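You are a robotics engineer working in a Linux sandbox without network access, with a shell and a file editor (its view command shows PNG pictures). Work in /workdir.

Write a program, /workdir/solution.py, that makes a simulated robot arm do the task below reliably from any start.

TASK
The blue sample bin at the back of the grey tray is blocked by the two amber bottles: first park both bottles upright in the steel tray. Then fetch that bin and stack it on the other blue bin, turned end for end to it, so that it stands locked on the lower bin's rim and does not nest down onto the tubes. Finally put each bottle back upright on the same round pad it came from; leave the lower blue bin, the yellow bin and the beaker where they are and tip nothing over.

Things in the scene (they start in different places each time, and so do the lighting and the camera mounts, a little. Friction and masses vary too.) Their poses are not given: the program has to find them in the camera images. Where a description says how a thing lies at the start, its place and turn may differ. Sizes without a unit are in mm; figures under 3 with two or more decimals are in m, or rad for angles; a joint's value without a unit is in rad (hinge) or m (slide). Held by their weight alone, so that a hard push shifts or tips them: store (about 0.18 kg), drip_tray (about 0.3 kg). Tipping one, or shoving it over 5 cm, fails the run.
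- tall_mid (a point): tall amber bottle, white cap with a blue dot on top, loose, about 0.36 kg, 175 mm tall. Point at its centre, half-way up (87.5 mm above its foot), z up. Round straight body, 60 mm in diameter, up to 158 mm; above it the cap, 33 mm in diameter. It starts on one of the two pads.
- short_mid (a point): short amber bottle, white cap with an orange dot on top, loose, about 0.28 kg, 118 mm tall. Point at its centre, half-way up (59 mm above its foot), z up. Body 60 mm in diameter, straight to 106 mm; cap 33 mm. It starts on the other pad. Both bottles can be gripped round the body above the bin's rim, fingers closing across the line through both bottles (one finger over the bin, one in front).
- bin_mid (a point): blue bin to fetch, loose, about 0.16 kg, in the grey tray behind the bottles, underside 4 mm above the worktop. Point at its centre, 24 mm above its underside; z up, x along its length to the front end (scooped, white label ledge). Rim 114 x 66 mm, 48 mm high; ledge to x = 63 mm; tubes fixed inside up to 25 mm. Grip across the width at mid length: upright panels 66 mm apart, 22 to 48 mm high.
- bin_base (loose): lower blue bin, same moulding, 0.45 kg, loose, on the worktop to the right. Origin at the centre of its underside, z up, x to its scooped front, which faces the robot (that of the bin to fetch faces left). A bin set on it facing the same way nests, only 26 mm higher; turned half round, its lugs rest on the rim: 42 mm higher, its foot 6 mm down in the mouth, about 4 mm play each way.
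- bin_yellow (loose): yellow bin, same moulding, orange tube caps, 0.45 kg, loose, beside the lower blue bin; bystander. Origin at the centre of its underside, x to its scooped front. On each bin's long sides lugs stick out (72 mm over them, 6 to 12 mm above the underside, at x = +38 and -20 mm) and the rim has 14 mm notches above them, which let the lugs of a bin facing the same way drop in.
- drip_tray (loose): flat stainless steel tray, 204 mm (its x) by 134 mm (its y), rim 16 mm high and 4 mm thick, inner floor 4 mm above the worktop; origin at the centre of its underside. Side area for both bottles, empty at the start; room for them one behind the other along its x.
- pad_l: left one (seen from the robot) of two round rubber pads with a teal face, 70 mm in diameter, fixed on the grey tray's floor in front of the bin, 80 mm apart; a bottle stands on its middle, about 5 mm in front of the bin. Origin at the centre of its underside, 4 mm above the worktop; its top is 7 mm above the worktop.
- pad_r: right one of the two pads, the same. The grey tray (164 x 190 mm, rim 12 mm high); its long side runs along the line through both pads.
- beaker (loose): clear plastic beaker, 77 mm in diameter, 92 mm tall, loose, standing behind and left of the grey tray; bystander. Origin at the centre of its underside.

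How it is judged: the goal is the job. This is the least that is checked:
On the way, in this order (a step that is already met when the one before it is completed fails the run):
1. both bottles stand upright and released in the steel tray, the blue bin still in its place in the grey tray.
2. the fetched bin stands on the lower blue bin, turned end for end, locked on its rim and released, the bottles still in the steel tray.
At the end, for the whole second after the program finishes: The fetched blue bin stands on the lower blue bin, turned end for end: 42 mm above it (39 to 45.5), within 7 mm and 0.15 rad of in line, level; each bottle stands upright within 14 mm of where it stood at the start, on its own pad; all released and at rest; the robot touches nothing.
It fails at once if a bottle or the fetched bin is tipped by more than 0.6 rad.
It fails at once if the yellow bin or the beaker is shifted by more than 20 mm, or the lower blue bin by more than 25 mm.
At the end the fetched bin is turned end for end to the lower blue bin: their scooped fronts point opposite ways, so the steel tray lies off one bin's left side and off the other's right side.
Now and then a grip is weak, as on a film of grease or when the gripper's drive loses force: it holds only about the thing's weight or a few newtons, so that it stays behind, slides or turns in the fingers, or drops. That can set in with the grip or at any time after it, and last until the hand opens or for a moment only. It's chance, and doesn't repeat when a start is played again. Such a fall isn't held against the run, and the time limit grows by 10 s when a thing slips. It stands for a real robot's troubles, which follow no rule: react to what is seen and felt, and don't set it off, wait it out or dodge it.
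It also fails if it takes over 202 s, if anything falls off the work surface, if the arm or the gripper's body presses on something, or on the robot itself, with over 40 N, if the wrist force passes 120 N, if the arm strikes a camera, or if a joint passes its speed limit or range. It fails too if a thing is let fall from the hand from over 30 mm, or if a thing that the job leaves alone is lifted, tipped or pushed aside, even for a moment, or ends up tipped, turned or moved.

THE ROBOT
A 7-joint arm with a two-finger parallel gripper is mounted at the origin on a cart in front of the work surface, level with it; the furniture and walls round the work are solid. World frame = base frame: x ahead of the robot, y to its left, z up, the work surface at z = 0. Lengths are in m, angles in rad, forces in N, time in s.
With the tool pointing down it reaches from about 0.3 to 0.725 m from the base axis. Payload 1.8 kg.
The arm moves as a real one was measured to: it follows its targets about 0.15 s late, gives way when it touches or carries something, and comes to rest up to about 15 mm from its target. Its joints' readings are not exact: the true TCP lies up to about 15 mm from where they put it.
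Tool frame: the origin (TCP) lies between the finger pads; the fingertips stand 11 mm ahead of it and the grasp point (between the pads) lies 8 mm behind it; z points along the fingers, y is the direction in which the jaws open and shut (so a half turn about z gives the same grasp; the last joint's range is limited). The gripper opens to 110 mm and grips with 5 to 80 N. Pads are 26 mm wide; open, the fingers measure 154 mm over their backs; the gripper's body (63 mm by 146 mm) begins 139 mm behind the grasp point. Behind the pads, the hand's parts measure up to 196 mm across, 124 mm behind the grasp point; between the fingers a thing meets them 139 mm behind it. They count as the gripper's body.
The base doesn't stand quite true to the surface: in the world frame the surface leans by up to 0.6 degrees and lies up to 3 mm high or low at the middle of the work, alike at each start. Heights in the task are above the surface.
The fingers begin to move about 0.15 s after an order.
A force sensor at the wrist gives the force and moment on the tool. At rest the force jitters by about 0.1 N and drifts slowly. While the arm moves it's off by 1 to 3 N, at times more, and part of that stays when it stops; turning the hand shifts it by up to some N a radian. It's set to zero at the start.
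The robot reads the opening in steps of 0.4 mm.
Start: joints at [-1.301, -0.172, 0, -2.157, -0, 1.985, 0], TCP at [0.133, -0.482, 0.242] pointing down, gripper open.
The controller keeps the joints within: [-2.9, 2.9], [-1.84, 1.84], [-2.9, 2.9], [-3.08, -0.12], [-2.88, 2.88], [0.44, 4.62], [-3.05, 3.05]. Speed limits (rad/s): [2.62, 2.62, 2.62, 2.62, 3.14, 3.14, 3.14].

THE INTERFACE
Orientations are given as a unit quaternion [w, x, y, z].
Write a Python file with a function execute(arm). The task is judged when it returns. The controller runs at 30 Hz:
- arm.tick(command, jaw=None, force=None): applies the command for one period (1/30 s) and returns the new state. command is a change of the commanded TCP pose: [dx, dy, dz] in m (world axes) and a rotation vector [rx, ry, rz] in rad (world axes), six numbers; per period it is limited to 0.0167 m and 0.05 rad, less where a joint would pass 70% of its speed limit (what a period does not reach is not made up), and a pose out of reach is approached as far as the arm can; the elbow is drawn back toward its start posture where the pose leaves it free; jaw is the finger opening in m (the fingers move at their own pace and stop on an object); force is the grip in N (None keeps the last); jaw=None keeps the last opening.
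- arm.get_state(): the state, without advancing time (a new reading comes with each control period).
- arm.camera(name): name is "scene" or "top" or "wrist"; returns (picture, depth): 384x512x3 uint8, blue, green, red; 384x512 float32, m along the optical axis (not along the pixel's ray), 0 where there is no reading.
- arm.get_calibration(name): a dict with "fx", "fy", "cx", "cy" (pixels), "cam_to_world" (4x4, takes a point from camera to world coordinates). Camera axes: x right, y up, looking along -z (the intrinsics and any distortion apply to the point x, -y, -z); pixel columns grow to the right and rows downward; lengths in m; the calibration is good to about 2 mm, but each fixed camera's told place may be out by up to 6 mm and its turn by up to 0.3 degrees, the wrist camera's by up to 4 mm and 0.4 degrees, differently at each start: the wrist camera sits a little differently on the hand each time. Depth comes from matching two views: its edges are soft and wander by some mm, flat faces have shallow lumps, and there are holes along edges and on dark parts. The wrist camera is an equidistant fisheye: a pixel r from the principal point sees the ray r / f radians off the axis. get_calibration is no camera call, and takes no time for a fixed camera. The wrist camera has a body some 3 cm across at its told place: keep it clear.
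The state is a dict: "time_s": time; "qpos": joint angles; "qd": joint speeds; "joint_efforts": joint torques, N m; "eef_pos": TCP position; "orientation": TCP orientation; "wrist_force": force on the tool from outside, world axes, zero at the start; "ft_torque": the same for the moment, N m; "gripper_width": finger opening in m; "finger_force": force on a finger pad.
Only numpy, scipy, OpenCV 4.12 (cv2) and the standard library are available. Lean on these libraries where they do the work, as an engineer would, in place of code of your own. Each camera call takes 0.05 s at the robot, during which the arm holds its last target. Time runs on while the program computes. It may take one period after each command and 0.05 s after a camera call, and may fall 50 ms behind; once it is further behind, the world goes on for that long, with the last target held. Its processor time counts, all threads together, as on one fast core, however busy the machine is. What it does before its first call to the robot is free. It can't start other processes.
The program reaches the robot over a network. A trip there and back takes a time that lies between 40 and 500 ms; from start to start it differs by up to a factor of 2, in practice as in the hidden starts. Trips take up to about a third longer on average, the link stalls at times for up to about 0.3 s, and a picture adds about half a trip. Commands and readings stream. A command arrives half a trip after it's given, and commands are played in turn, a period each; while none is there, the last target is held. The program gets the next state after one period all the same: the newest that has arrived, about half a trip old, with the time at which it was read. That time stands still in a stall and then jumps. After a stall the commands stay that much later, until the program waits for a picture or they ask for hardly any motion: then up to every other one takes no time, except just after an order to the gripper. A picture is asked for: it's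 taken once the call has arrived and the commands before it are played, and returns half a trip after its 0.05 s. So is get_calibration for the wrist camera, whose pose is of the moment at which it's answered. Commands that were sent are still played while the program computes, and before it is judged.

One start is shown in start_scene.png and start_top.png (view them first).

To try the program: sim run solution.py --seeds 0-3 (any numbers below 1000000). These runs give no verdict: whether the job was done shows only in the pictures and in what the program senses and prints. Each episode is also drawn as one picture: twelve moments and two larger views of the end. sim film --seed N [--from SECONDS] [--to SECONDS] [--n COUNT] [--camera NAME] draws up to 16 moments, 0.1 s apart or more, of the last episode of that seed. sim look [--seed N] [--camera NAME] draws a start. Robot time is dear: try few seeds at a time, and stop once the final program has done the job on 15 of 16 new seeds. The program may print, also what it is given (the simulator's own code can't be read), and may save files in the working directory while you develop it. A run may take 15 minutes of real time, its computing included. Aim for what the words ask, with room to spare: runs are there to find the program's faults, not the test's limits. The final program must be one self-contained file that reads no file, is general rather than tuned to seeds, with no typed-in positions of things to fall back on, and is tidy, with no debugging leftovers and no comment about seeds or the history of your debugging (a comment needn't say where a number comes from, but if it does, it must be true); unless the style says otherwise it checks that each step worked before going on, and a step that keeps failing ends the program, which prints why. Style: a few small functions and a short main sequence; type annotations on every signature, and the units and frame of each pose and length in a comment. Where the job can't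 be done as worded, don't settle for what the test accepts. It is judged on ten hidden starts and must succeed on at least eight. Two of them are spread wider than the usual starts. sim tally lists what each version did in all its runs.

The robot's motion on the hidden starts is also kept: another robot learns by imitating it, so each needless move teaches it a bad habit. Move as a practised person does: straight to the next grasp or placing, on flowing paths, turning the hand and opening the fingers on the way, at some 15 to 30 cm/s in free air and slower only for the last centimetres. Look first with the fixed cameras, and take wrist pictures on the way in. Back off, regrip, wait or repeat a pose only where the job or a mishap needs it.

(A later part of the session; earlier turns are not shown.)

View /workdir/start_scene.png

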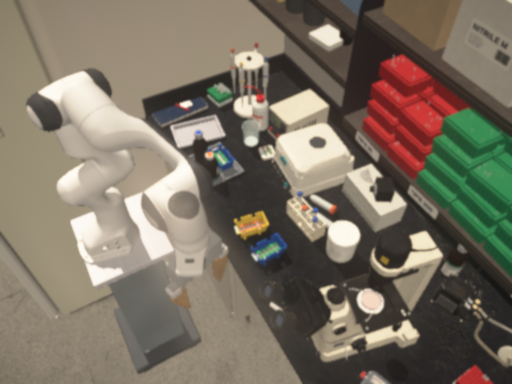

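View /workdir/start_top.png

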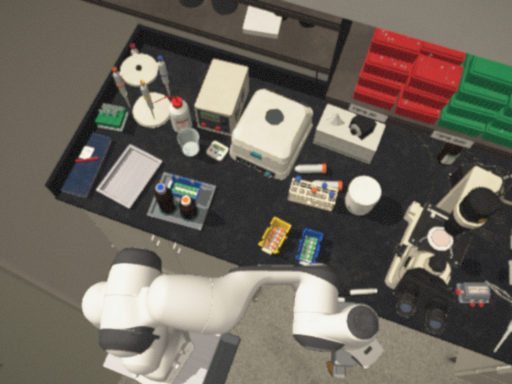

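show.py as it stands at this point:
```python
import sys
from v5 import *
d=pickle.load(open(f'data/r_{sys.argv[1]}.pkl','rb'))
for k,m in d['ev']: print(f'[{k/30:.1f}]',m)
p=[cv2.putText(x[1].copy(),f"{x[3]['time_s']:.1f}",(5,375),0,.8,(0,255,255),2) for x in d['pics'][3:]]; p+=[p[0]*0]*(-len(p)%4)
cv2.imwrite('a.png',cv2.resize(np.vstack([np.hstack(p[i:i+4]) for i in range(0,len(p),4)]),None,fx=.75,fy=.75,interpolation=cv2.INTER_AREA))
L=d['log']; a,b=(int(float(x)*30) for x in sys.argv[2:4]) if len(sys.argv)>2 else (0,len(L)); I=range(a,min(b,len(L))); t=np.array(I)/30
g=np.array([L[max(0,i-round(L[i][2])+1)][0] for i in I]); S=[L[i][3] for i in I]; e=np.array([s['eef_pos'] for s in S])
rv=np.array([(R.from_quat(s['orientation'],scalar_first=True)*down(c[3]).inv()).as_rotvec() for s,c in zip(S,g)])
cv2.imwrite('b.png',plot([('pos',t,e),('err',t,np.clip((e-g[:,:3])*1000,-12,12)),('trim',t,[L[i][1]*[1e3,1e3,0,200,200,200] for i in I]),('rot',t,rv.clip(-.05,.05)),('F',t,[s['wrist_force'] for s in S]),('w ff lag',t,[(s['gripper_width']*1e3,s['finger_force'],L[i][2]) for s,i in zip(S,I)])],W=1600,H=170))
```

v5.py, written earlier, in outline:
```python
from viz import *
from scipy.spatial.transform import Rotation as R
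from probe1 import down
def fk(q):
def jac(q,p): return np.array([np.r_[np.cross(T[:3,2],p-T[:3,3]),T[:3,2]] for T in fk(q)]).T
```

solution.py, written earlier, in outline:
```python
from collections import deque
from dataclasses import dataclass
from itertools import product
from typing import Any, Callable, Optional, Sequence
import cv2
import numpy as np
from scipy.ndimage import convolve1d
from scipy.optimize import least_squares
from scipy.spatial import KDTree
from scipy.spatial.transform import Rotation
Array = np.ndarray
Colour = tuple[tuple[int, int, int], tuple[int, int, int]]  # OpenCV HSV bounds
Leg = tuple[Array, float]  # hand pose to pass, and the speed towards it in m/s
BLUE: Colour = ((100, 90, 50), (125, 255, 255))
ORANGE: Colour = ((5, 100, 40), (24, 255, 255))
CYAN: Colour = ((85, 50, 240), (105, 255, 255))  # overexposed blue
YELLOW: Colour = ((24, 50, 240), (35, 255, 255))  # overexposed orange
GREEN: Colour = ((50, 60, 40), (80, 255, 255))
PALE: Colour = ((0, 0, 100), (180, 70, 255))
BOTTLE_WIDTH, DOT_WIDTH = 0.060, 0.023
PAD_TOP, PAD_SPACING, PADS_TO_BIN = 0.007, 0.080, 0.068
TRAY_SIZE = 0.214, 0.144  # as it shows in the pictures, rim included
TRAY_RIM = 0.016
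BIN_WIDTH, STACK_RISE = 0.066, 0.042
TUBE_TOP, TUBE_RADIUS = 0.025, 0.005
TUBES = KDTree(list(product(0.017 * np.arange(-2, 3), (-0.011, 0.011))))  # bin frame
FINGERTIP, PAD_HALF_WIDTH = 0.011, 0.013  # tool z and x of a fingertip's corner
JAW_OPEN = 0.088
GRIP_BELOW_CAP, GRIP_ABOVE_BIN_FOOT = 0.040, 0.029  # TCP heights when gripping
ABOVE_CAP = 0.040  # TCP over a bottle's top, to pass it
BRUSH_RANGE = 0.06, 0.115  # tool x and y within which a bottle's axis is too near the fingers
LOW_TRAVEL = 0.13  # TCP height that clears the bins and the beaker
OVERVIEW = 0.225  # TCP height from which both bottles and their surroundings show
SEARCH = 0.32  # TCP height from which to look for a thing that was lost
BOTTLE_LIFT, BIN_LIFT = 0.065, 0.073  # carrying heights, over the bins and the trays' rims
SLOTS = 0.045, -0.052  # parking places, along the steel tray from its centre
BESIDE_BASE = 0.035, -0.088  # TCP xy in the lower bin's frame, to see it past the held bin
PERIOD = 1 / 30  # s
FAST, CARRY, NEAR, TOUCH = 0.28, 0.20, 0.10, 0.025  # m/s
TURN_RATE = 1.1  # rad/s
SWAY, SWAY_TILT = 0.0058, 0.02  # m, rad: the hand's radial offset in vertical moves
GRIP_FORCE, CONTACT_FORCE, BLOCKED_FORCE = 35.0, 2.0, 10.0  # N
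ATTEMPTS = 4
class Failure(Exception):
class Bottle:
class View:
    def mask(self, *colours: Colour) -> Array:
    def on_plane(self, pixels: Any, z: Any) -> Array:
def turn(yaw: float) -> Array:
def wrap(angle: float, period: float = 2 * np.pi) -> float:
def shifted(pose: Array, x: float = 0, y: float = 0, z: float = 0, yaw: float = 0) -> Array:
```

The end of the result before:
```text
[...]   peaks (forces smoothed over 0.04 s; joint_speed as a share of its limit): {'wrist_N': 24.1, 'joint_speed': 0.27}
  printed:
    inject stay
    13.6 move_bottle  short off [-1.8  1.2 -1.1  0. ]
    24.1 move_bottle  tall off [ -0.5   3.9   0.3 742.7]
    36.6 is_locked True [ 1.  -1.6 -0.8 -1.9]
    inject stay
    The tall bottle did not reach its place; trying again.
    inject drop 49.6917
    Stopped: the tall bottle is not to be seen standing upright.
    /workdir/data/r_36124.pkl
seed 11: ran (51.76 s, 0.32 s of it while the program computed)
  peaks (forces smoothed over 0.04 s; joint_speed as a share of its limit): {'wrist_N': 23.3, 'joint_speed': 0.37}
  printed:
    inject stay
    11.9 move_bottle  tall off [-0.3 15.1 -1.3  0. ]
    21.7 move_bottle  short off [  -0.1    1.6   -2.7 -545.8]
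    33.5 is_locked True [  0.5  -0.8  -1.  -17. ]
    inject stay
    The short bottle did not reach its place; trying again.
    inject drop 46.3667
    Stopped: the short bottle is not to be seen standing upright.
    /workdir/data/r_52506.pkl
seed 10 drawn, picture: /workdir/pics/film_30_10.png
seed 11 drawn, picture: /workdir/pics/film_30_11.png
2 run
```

```bash
cd /workdir; python3 show.py 52506 | grep -v find_bins; python3 show.py 36124 | tail -9; sim film --seed 10 --from 49.8 --to 51.4 --n 12; sim film --seed 11 --from 46.4 --to 48 --n 12
```

View /workdir/a.png

View /workdir/pics/film_30_11.png

```text
[0.0] 1.4 mount_error [-0.0022  0.0026] 
[0.0] 1.4 spot_base [ 0.3639 -0.2679  0.      3.1069] 
[3.4] 5.4 find_foot [0.4561 0.1601 0.0151] rel [17.9 -7.2]
[3.4] 5.4 find_foot [0.4703 0.08   0.0161] rel [ 32.1 -87.3]
[3.4] 5.6 find_tray [0.4715 0.3515 0.     0.1571] 
[5.7] 8.0 grip True err [ 0.7  0.3  1.1 14.1] F [ 0.2  0.4 -0. ] w 0.0625 ff 0
[8.3] 10.6 set_down None err [ 0.2  7.  46.6 14.2] F [1.1 2.4 7.6] w 0.0285 ff 35
[9.1] 11.9 find_foot [0.5157 0.3737 0.0143] rel [ 5.  23.7]
[9.1] 11.9 move_bottle  tall off [-0.3 15.1 -1.3  0. ]
[11.0] 14.2 find_foot [0.4705 0.0858 0.0136] rel [-0.6  7. ]
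[13.0] 16.3 grip True err [1.  0.1 0.3 0.5] F [-0.9  0.3  1.9] w 0.0577 ff 35
[17.3] 20.6 set_down None err [ 0.7  0.5 -1.8 -1.8] F [-1.  -0.7  3.6] w 0.0577 ff 35
[18.0] 21.7 find_foot [0.42   0.345  0.0129] rel [-1.6  2.7]
[18.0] 21.7 move_bottle  short off [  -0.1    1.6   -2.7 -545.8]
[22.1] 26.3 grip True err [ 1.6  0.7  0.1 -0. ] F [2.3 0.5 1.1] w 0.0640 ff 36
[27.7] 32.5 set_down None err [ 0.1 -0.5 -1.4 -1.5] F [-1.   0.5  3.4] w 0.0636 ff 35
[28.3] 33.5 is_locked True [  0.5  -0.8  -1.  -17. ]
[31.5] 37.2 find_foot [0.4228 0.3452 0.015 ] rel [ 3.4 -3.5]
[33.4] 39.2 grip True err [0.8 0.1 0.7 1.9] F [-0.1  0.5  0.6] w 0.0629 ff 0
[34.6] 40.4 set_down None err [ -45.1  253.6   52.  -550. ] F [-0.5  1.5  0.3] w 0.0192 ff 0
[35.2] 41.5 find_foot [0.4269 0.3406 0.012 ] rel [-9.7 65.7]
[36.2] 42.9 find_foot [0.4294 0.3443 0.0167] rel [1.7 1.3]
[38.1] 44.8 grip True err [ 0.1  2.3  0.4 -2.6] F [ 0.3  0.2 -0.1] w 0.0570 ff 35
[40.5] 47.2 set_down None err [ -10.5   59.1   64.7 -180.1] F [ 2.1  2.1 -0.5] w 0.0192 ff 0
[41.2] 48.4 find_foot None 
[42.6] 50.2 find_foot None 
[33.9] 40.5 find_foot [0.5339 0.3543 0.0171] rel [ 2.7 -3.7]
[35.9] 42.4 grip True err [ 2.3 -2.  -0.5  3.3] F [ 0.5 -0.  -0.1] w 0.0625 ff 0
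[37.2] 43.7 set_down None err [ 77.  374.2  57.9 738.7] F [ 0.9 -0.1  0.5] w 0.0137 ff 0
[37.8] 44.7 find_foot [0.5333 0.3513 0.0127] rel [18.9 75.7]
[38.8] 46.3 find_foot [0.5356 0.3559 0.0192] rel [-1.1 -3.5]
[40.7] 48.2 grip True err [-0.3  0.1  0.4 -1.2] F [ 0.5  0.1 -2.3] w 0.0573 ff 35
[43.1] 50.6 set_down None err [ 39.9 177.9  68.5 401.4] F [0.3 1.4 0.9] w 0.0163 ff 0
[43.7] 51.8 find_foot None 
[45.0] 53.6 find_foot None 
picture: /workdir/pics/part_0_10.png
picture: /workdir/pics/part_1_11.png
```

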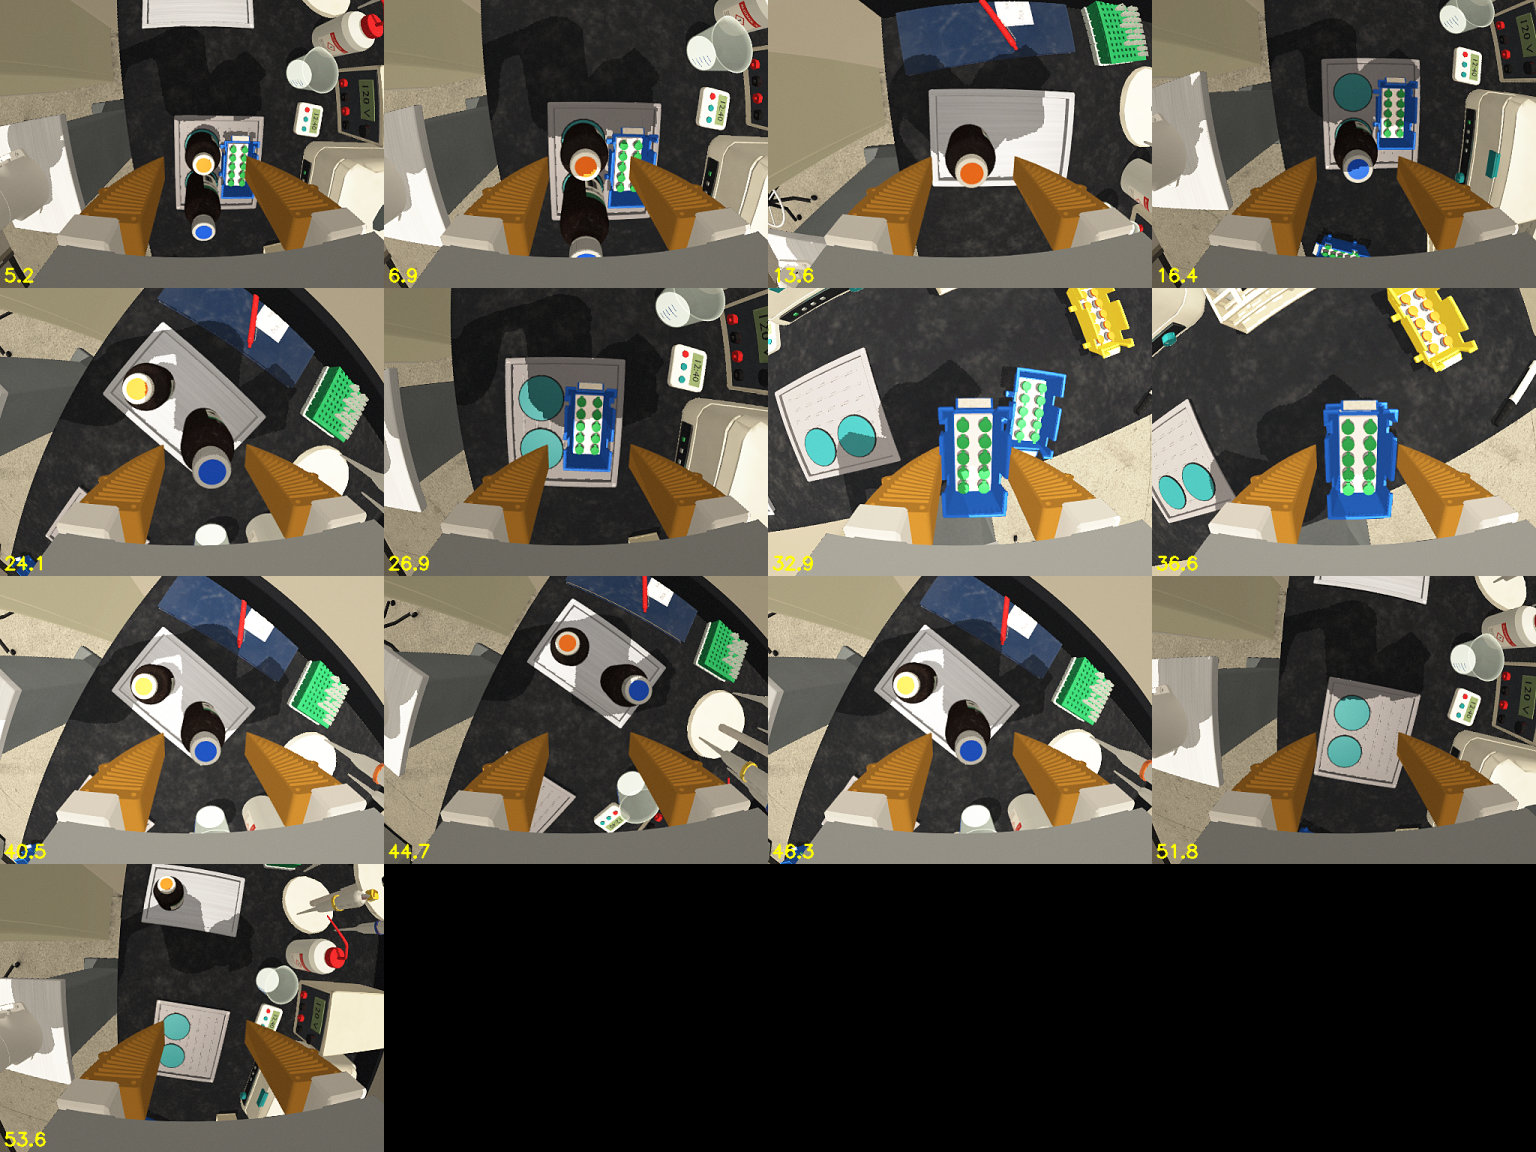

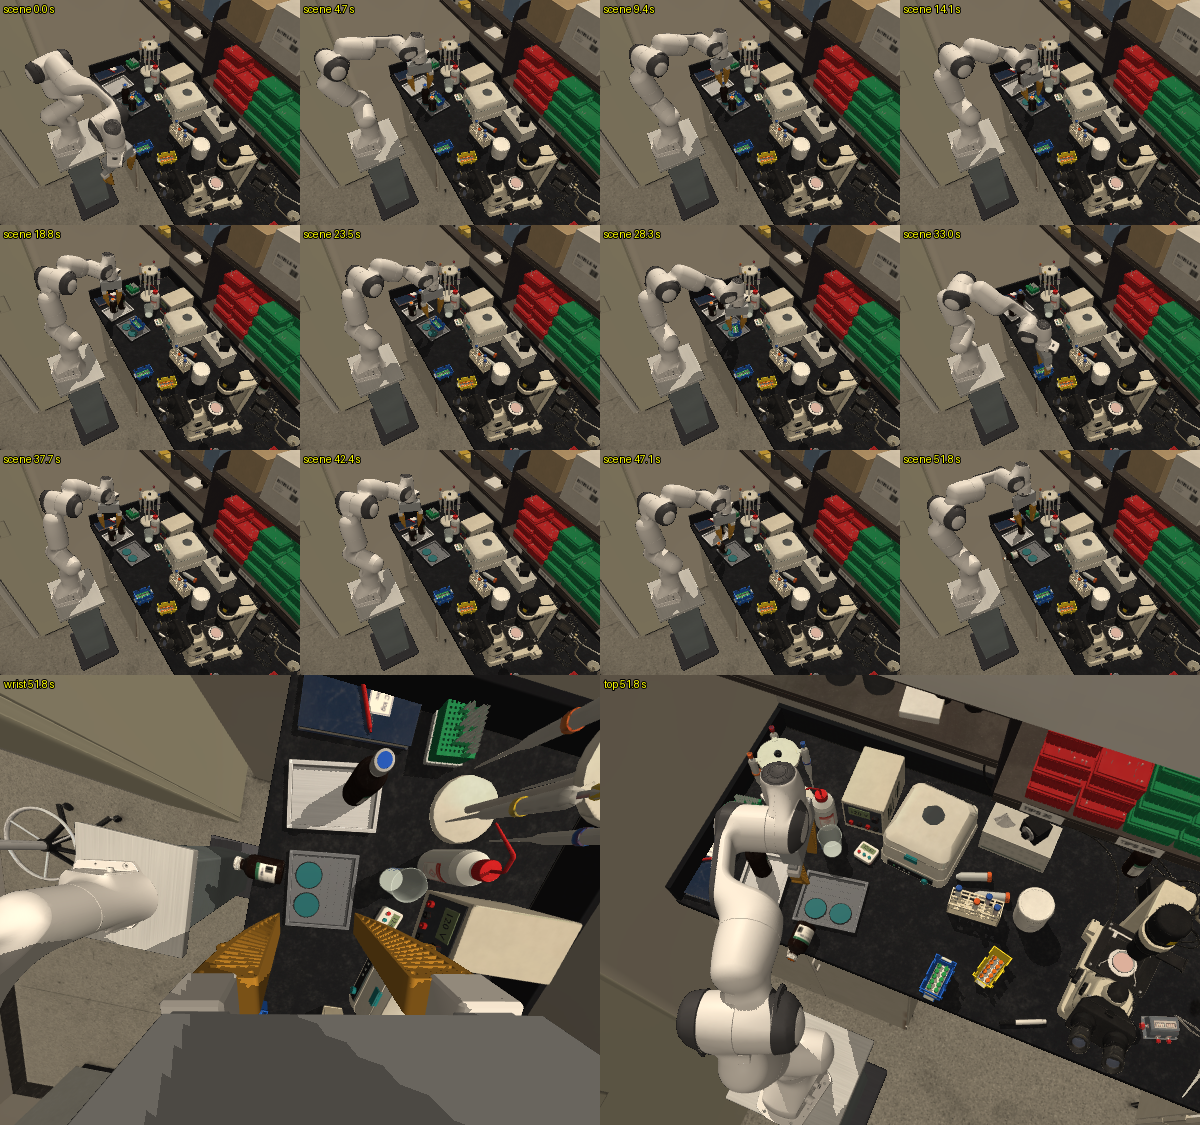

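```bash
cd /workdir; sed -i "s/^FAULTS=.*/FAULTS={3:'stay',4:'drop'}/" fault.py; cat >> fault.py <<'E'
_sb=sight_both_bins; _cnt=[0]
def sight_both_bins(h,b):
    o=_sb(h,b)
    if o and not _cnt[0]:
        _cnt[0]=1; print('inject misalignment'); return o[0]+[0,.009,0,0],o[1]
    return o
E
cat solution.py devtail.py fault.py > devf.py; rm data/r_*; sim run devf.py --seeds 12-13
```

```text
seed 12: ran (61.97 s, 0.32 s of it while the program computed)
  peaks (forces smoothed over 0.04 s; joint_speed as a share of its limit): {'wrist_N': 10.5, 'joint_speed': 0.33}
  printed:
    16.1 move_bottle  short off [4.1 4.3 0.4 0. ]
    27.1 move_bottle  tall off [   2.7    7.5   -1.  -592.8]
    inject stay
    35.5 is_locked False [ 121.1  292.8  -40.7 1882.5]
    The bin is not locked on the lower bin; trying again.
    inject drop 41.9833
    44.3 is_locked False [ 39.5 140.4 -46.2 763.4]
    44.3 is_locked False [  1.9   2.  -45.6 -21.1]
    The bin is not locked on the lower bin; trying again.
    inject misalignment
    55.4 is_locked False [  3.9  -5.9  -0.8 -67.4]
    The bin is not locked on the lower bin; trying again.
    60.4 is_locked False [ 11.3   7.   -2.4 -25.3]
    The bin is not locked on the lower bin; trying again.
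    Stopped: the bin did not lock on the lower bin in 4 tries.
    /workdir/data/r_16329.pkl
seed 13: ran (73.68 s, 0.31 s of it while the program computed)
  peaks (forces smoothed over 0.04 s; joint_speed as a share of its limit): {'wrist_N': 10.13, 'joint_speed': 0.34}
  printed:
    14.7 move_bottle  short off [1.9 2.4 0.8 0. ]
    25.5 move_bottle  tall off [  -1.2    6.3   -0.7 -277.5]
    inject stay
    32.9 is_locked False [ 101.6  318.7  -40.2 1538.3]
    The bin is not locked on the lower bin; trying again.
    38.9 is_locked False [ 100.   320.8  -39.9 1506.7]
    The bin is not locked on the lower bin; trying again.
    inject misalignment
    49.5 is_locked True [  2.7  -5.3  -2.  -94.8]
    60.6 move_bottle  tall off [-2.6 -0.3 -0.5  0. ]
    71.3 move_bottle  short off [ 1.2  1.7 -0.1  0. ]
    Done: the bin is stacked and both bottles are back on their pads.
    /workdir/data/r_24246.pkl
seed 12 drawn, picture: /workdir/pics/film_32_12.png
seed 13 drawn, picture: /workdir/pics/film_32_13.png
2 run
```

```bash
cd /workdir; python3 show.py 24246 | sed -n 16,36p; echo; python3 show.py 16329 | tail -22
```

View /workdir/a.png

```text
[22.5] 28.1 find_bins [array([0.5355, 0.0043, 0.0142, 1.3831])] 
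[24.9] 30.5 grip True err [1.2 0.2 0.5 0.4] F [ 1.1 -0.5 -0.2] w 0.0684 ff 0
[26.7] 32.9 find_bins [array([ 0.5368, -0.0004,  0.0134,  1.3811])] 
[26.7] 32.9 is_locked False [ 101.6  318.7  -40.2 1538.3]
[27.6] 34.2 find_bins [array([ 0.537 , -0.0003,  0.0129,  1.3789])] 
[30.1] 36.7 grip True err [ 2.6 -1.4 -0.2  4.6] F [1.2 0.3 1.8] w 0.0640 ff 35
[31.8] 38.9 find_bins [array([0.5352, 0.0017, 0.0137, 1.3496])] 
[31.8] 38.9 is_locked False [ 100.   320.8  -39.9 1506.7]
[32.6] 40.3 find_bins [array([0.5344, 0.0018, 0.0133, 1.3599])] 
[34.9] 42.6 grip True err [ 1.8  0.3  0.4 -2. ] F [ 0.7 -0.4  1.1] w 0.0636 ff 35
[37.6] 45.9 find_bins [array([ 0.4157, -0.2235,  0.0813, -0.1271]), array([ 0.438 , -0.3143,  0.0086, -0.2007])] 
[40.1] 48.3 set_down None err [-0.9 -1.1  4.  -3.7] F [-1.   0.2  4.2] w 0.0636 ff 35
[40.7] 49.5 find_bins [array([ 0.4407, -0.3196,  0.0486, -0.2955])] 
[40.7] 49.5 is_locked True [  2.7  -5.3  -2.  -94.8]
[43.8] 53.2 find_foot [0.528  0.2809 0.0209] rel [ 2.7 -4.1]
[45.7] 55.1 grip True err [ 1.3 -0.1  0.5  1. ] F [ 1.3  0.2 -0.4] w 0.0566 ff 35
[50.1] 59.5 set_down None err [0.3 0.4 2.9 0.5] F [-0.7  1.   4.7] w 0.0566 ff 35
[50.7] 60.6 find_foot [ 0.4551 -0.0299  0.0166] rel [-3.3  3.9]
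[50.7] 60.6 move_bottle  tall off [-2.6 -0.3 -0.5  0. ]
[53.2] 63.6 find_foot [0.6261 0.2978 0.0233] rel [-2.7 -7.1]
[55.2] 65.7 grip True err [-2.2 -2.6  0.  -0.9] F [ 1.1 -0.5  1. ] w 0.0570 ff 35

[20.4] 25.9 set_down None err [0.6 2.1 1.2 1.4] F [-1.5  0.3  3.5] w 0.0573 ff 35
[21.0] 27.1 find_foot [0.4672 0.296  0.0178] rel [2.2 8.5]
[21.0] 27.1 move_bottle  tall off [   2.7    7.5   -1.  -592.8]
[23.1] 30.2 find_bins [array([ 0.501 , -0.0147,  0.014 ,  1.4944])] 
[25.6] 32.7 grip True err [1.5 0.1 0.6 0.9] F [ 0.3  0.  -0.1] w 0.0692 ff 0
[27.7] 35.5 find_bins [array([ 0.5032, -0.0164,  0.0131,  1.4926])] 
[27.7] 35.5 is_locked False [ 121.1  292.8  -40.7 1882.5]
[28.6] 37.4 find_bins [array([ 0.5035, -0.0151,  0.0144,  1.4824])] 
[31.4] 40.1 grip True err [ 1.8 -0.5  0.  -6.3] F [2.7 0.  0.9] w 0.0640 ff 36
[34.8] 44.3 find_bins [array([ 0.4216, -0.1687,  0.0076,  0.3736]), array([ 0.3839, -0.3072,  0.0082, -0.411 ])] 
[34.8] 44.3 is_locked False [ 39.5 140.4 -46.2 763.4]
[34.8] 44.3 is_locked False [  1.9   2.  -45.6 -21.1]
[35.7] 45.8 find_bins [array([ 0.4215, -0.1681,  0.0085,  0.3678]), array([ 0.3832, -0.307 ,  0.0091, -0.4296])] 
[38.6] 48.8 grip True err [ 0.7 -2.   0.7  0.2] F [ 1.7 -1.2 -0.6] w 0.0640 ff 36
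[40.7] 51.5 find_bins [array([ 0.3874, -0.2151,  0.0789, -0.3531]), array([ 0.3826, -0.3066,  0.0082, -0.4431])] 
[43.2] 54.0 set_down None err [  0.7   0.9   4.8 -11.2] F [-0.4  0.3  3.5] w 0.0640 ff 35
[43.9] 55.4 find_bins [array([ 0.3865, -0.3125,  0.0494, -0.5105])] 
[43.9] 55.4 is_locked False [  3.9  -5.9  -0.8 -67.4]
[44.6] 56.8 find_bins [array([ 0.3836, -0.3124,  0.0466, -0.4561])] 
[46.7] 58.9 grip True err [ 2.6 -1.8  0.7 15.1] F [-4.6 -4.9  2.8] w 0.0655 ff 18
[47.5] 60.4 find_bins [array([ 0.3939, -0.2996,  0.0479, -0.4684])] 
[47.5] 60.4 is_locked False [ 11.3   7.   -2.4 -25.3]
```

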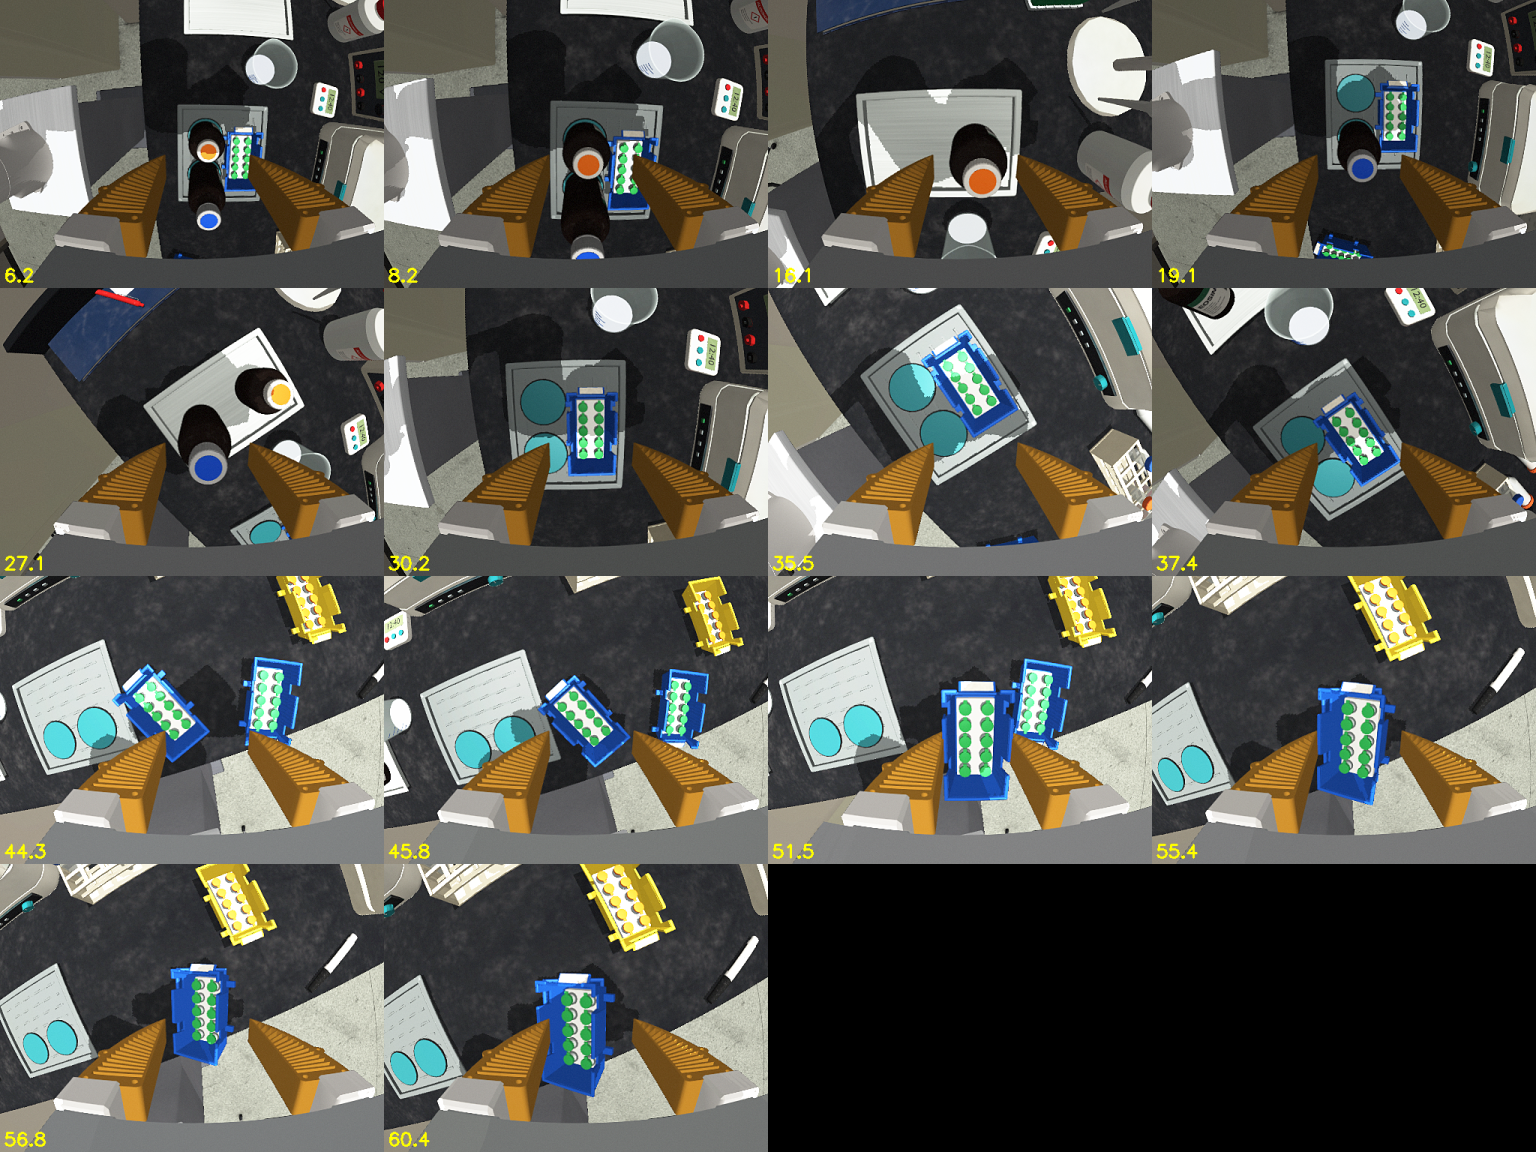

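```bash
cd /workdir; cat > t6.py <<'E'
import solution as S
from v5 import *
out=[]
for f in ('24246','16329'):
    d=pickle.load(open(f'data/r_{f}.pkl','rb')); row=[]
    for sel in (d['pics'][:1],d['pics'][3:]):
        Hm=np.zeros((130,200))
        for n,im,dep,st,k in sel:
            v=S.make_view(im,dep,d['cal'][n],pose(st)@d['mount'] if n=='wrist' else d['cal'][n]['cam_to_world'],n=='wrist');P=v.points
            if n=='wrist':
              for tb in S.blobs(v.mask(S.GREEN),300,21):
                b=S.fit_bin(v,tb,0); p=P[tb]; p=p[np.isfinite(p[:,2])]
                if b is not None: print(round(st['time_s'],1),b,np.linalg.lstsq(np.c_[(p[:,:2]-b[:2])@S.turn(b[3]),np.ones(len(p))],p[:,2],rcond=None)[0][:2])
            P=P[(cv2.erode(np.uint8(dep>0),np.ones((5,5) if n=='wrist' else (1,1)))>0)&(P[...,0]>.39)&(P[...,0]<.89)&(P[...,1]<.59)&(P[...,1]>-.19)&(S.apart(P,st['eef_pos'])>.125)]
            np.maximum.at(Hm,(((.9-P[:,0])/.004).astype(int),((.6-P[:,1])/.004).astype(int)),P[:,2])
        a=cv2.resize(hm(Hm,0,.35),None,fx=3,fy=3,interpolation=0)
        for x in (.6,.7): cv2.line(a,(0,int((.9-x)*750)),(600,int((.9-x)*750)),(255,255,255))
        for y in (.2,.3,.4): cv2.line(a,(int((.6-y)*750),0),(int((.6-y)*750),400),(255,255,255))
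        row.append(a)
    out.append(np.hstack(row))
cv2.imwrite('a.png',np.vstack(out))
E
python3 t6.py; sim film --seed 13 --from 13 --to 15 --n 4 --camera top
```

View /workdir/a.png

```text
5.2 [ 0.5341 -0.005   0.0166  1.3835] [0.1039 0.3601]
7.1 [0.5339 0.     0.0151 1.3821] [-0.0011  0.0432]
17.6 [ 0.5365 -0.0032  0.0149  1.3779] [ 0.0012 -0.025 ]
28.1 [0.5355 0.0043 0.0142 1.3831] [-0.0214  0.0963]
32.9 [ 0.5368 -0.0004  0.0134  1.3811] [-0.0058 -0.016 ]
34.2 [ 0.537  -0.0003  0.0129  1.3789] [0.0048 0.0142]
38.9 [0.5352 0.0017 0.0137 1.3496] [-0.0103 -0.0086]
40.3 [0.5344 0.0018 0.0133 1.3599] [-0.0048  0.0142]
45.9 [ 0.4157 -0.2235  0.0813 -0.1271] [-0.0165  0.0495]
45.9 [ 0.438  -0.3143  0.0086 -0.2007] [0.0212 0.0075]
49.5 [ 0.4407 -0.3196  0.0486 -0.2955] [ 0.0531 -0.489 ]
6.2 [ 0.4984 -0.0209  0.0157  1.4921] [0.2073 0.672 ]
19.1 [ 0.5015 -0.021   0.0142  1.4917] [-0.0038  0.0221]
30.2 [ 0.501  -0.0147  0.014   1.4944] [-0.0023  0.0222]
35.5 [ 0.5032 -0.0164  0.0131  1.4926] [-0.0118 -0.0335]
37.4 [ 0.5035 -0.0151  0.0144  1.4824] [ 0.0118 -0.0329]
44.3 [ 0.4216 -0.1687  0.0076  0.3736] [ 0.002  -0.0202]
44.3 [ 0.3839 -0.3072  0.0082 -0.411 ] [0.0195 0.0212]
45.8 [ 0.4215 -0.1681  0.0085  0.3678] [-0.0011 -0.005 ]
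45.8 [ 0.3832 -0.307   0.0091 -0.4296] [0.0065 0.094 ]
51.5 [ 0.3874 -0.2151  0.0789 -0.3531] [0.0055 0.0184]
51.5 [ 0.3826 -0.3066  0.0082 -0.4431] [0.0162 0.0411]
55.4 [ 0.3865 -0.3125  0.0494 -0.5105] [ 0.0493 -0.4513]
56.8 [ 0.3836 -0.3124  0.0466 -0.4561] [ 0.0246 -0.6929]
60.4 [ 0.3939 -0.2996  0.0479 -0.4684] [ 0.0409 -0.6233]
picture: /workdir/pics/part_2_13.png
```

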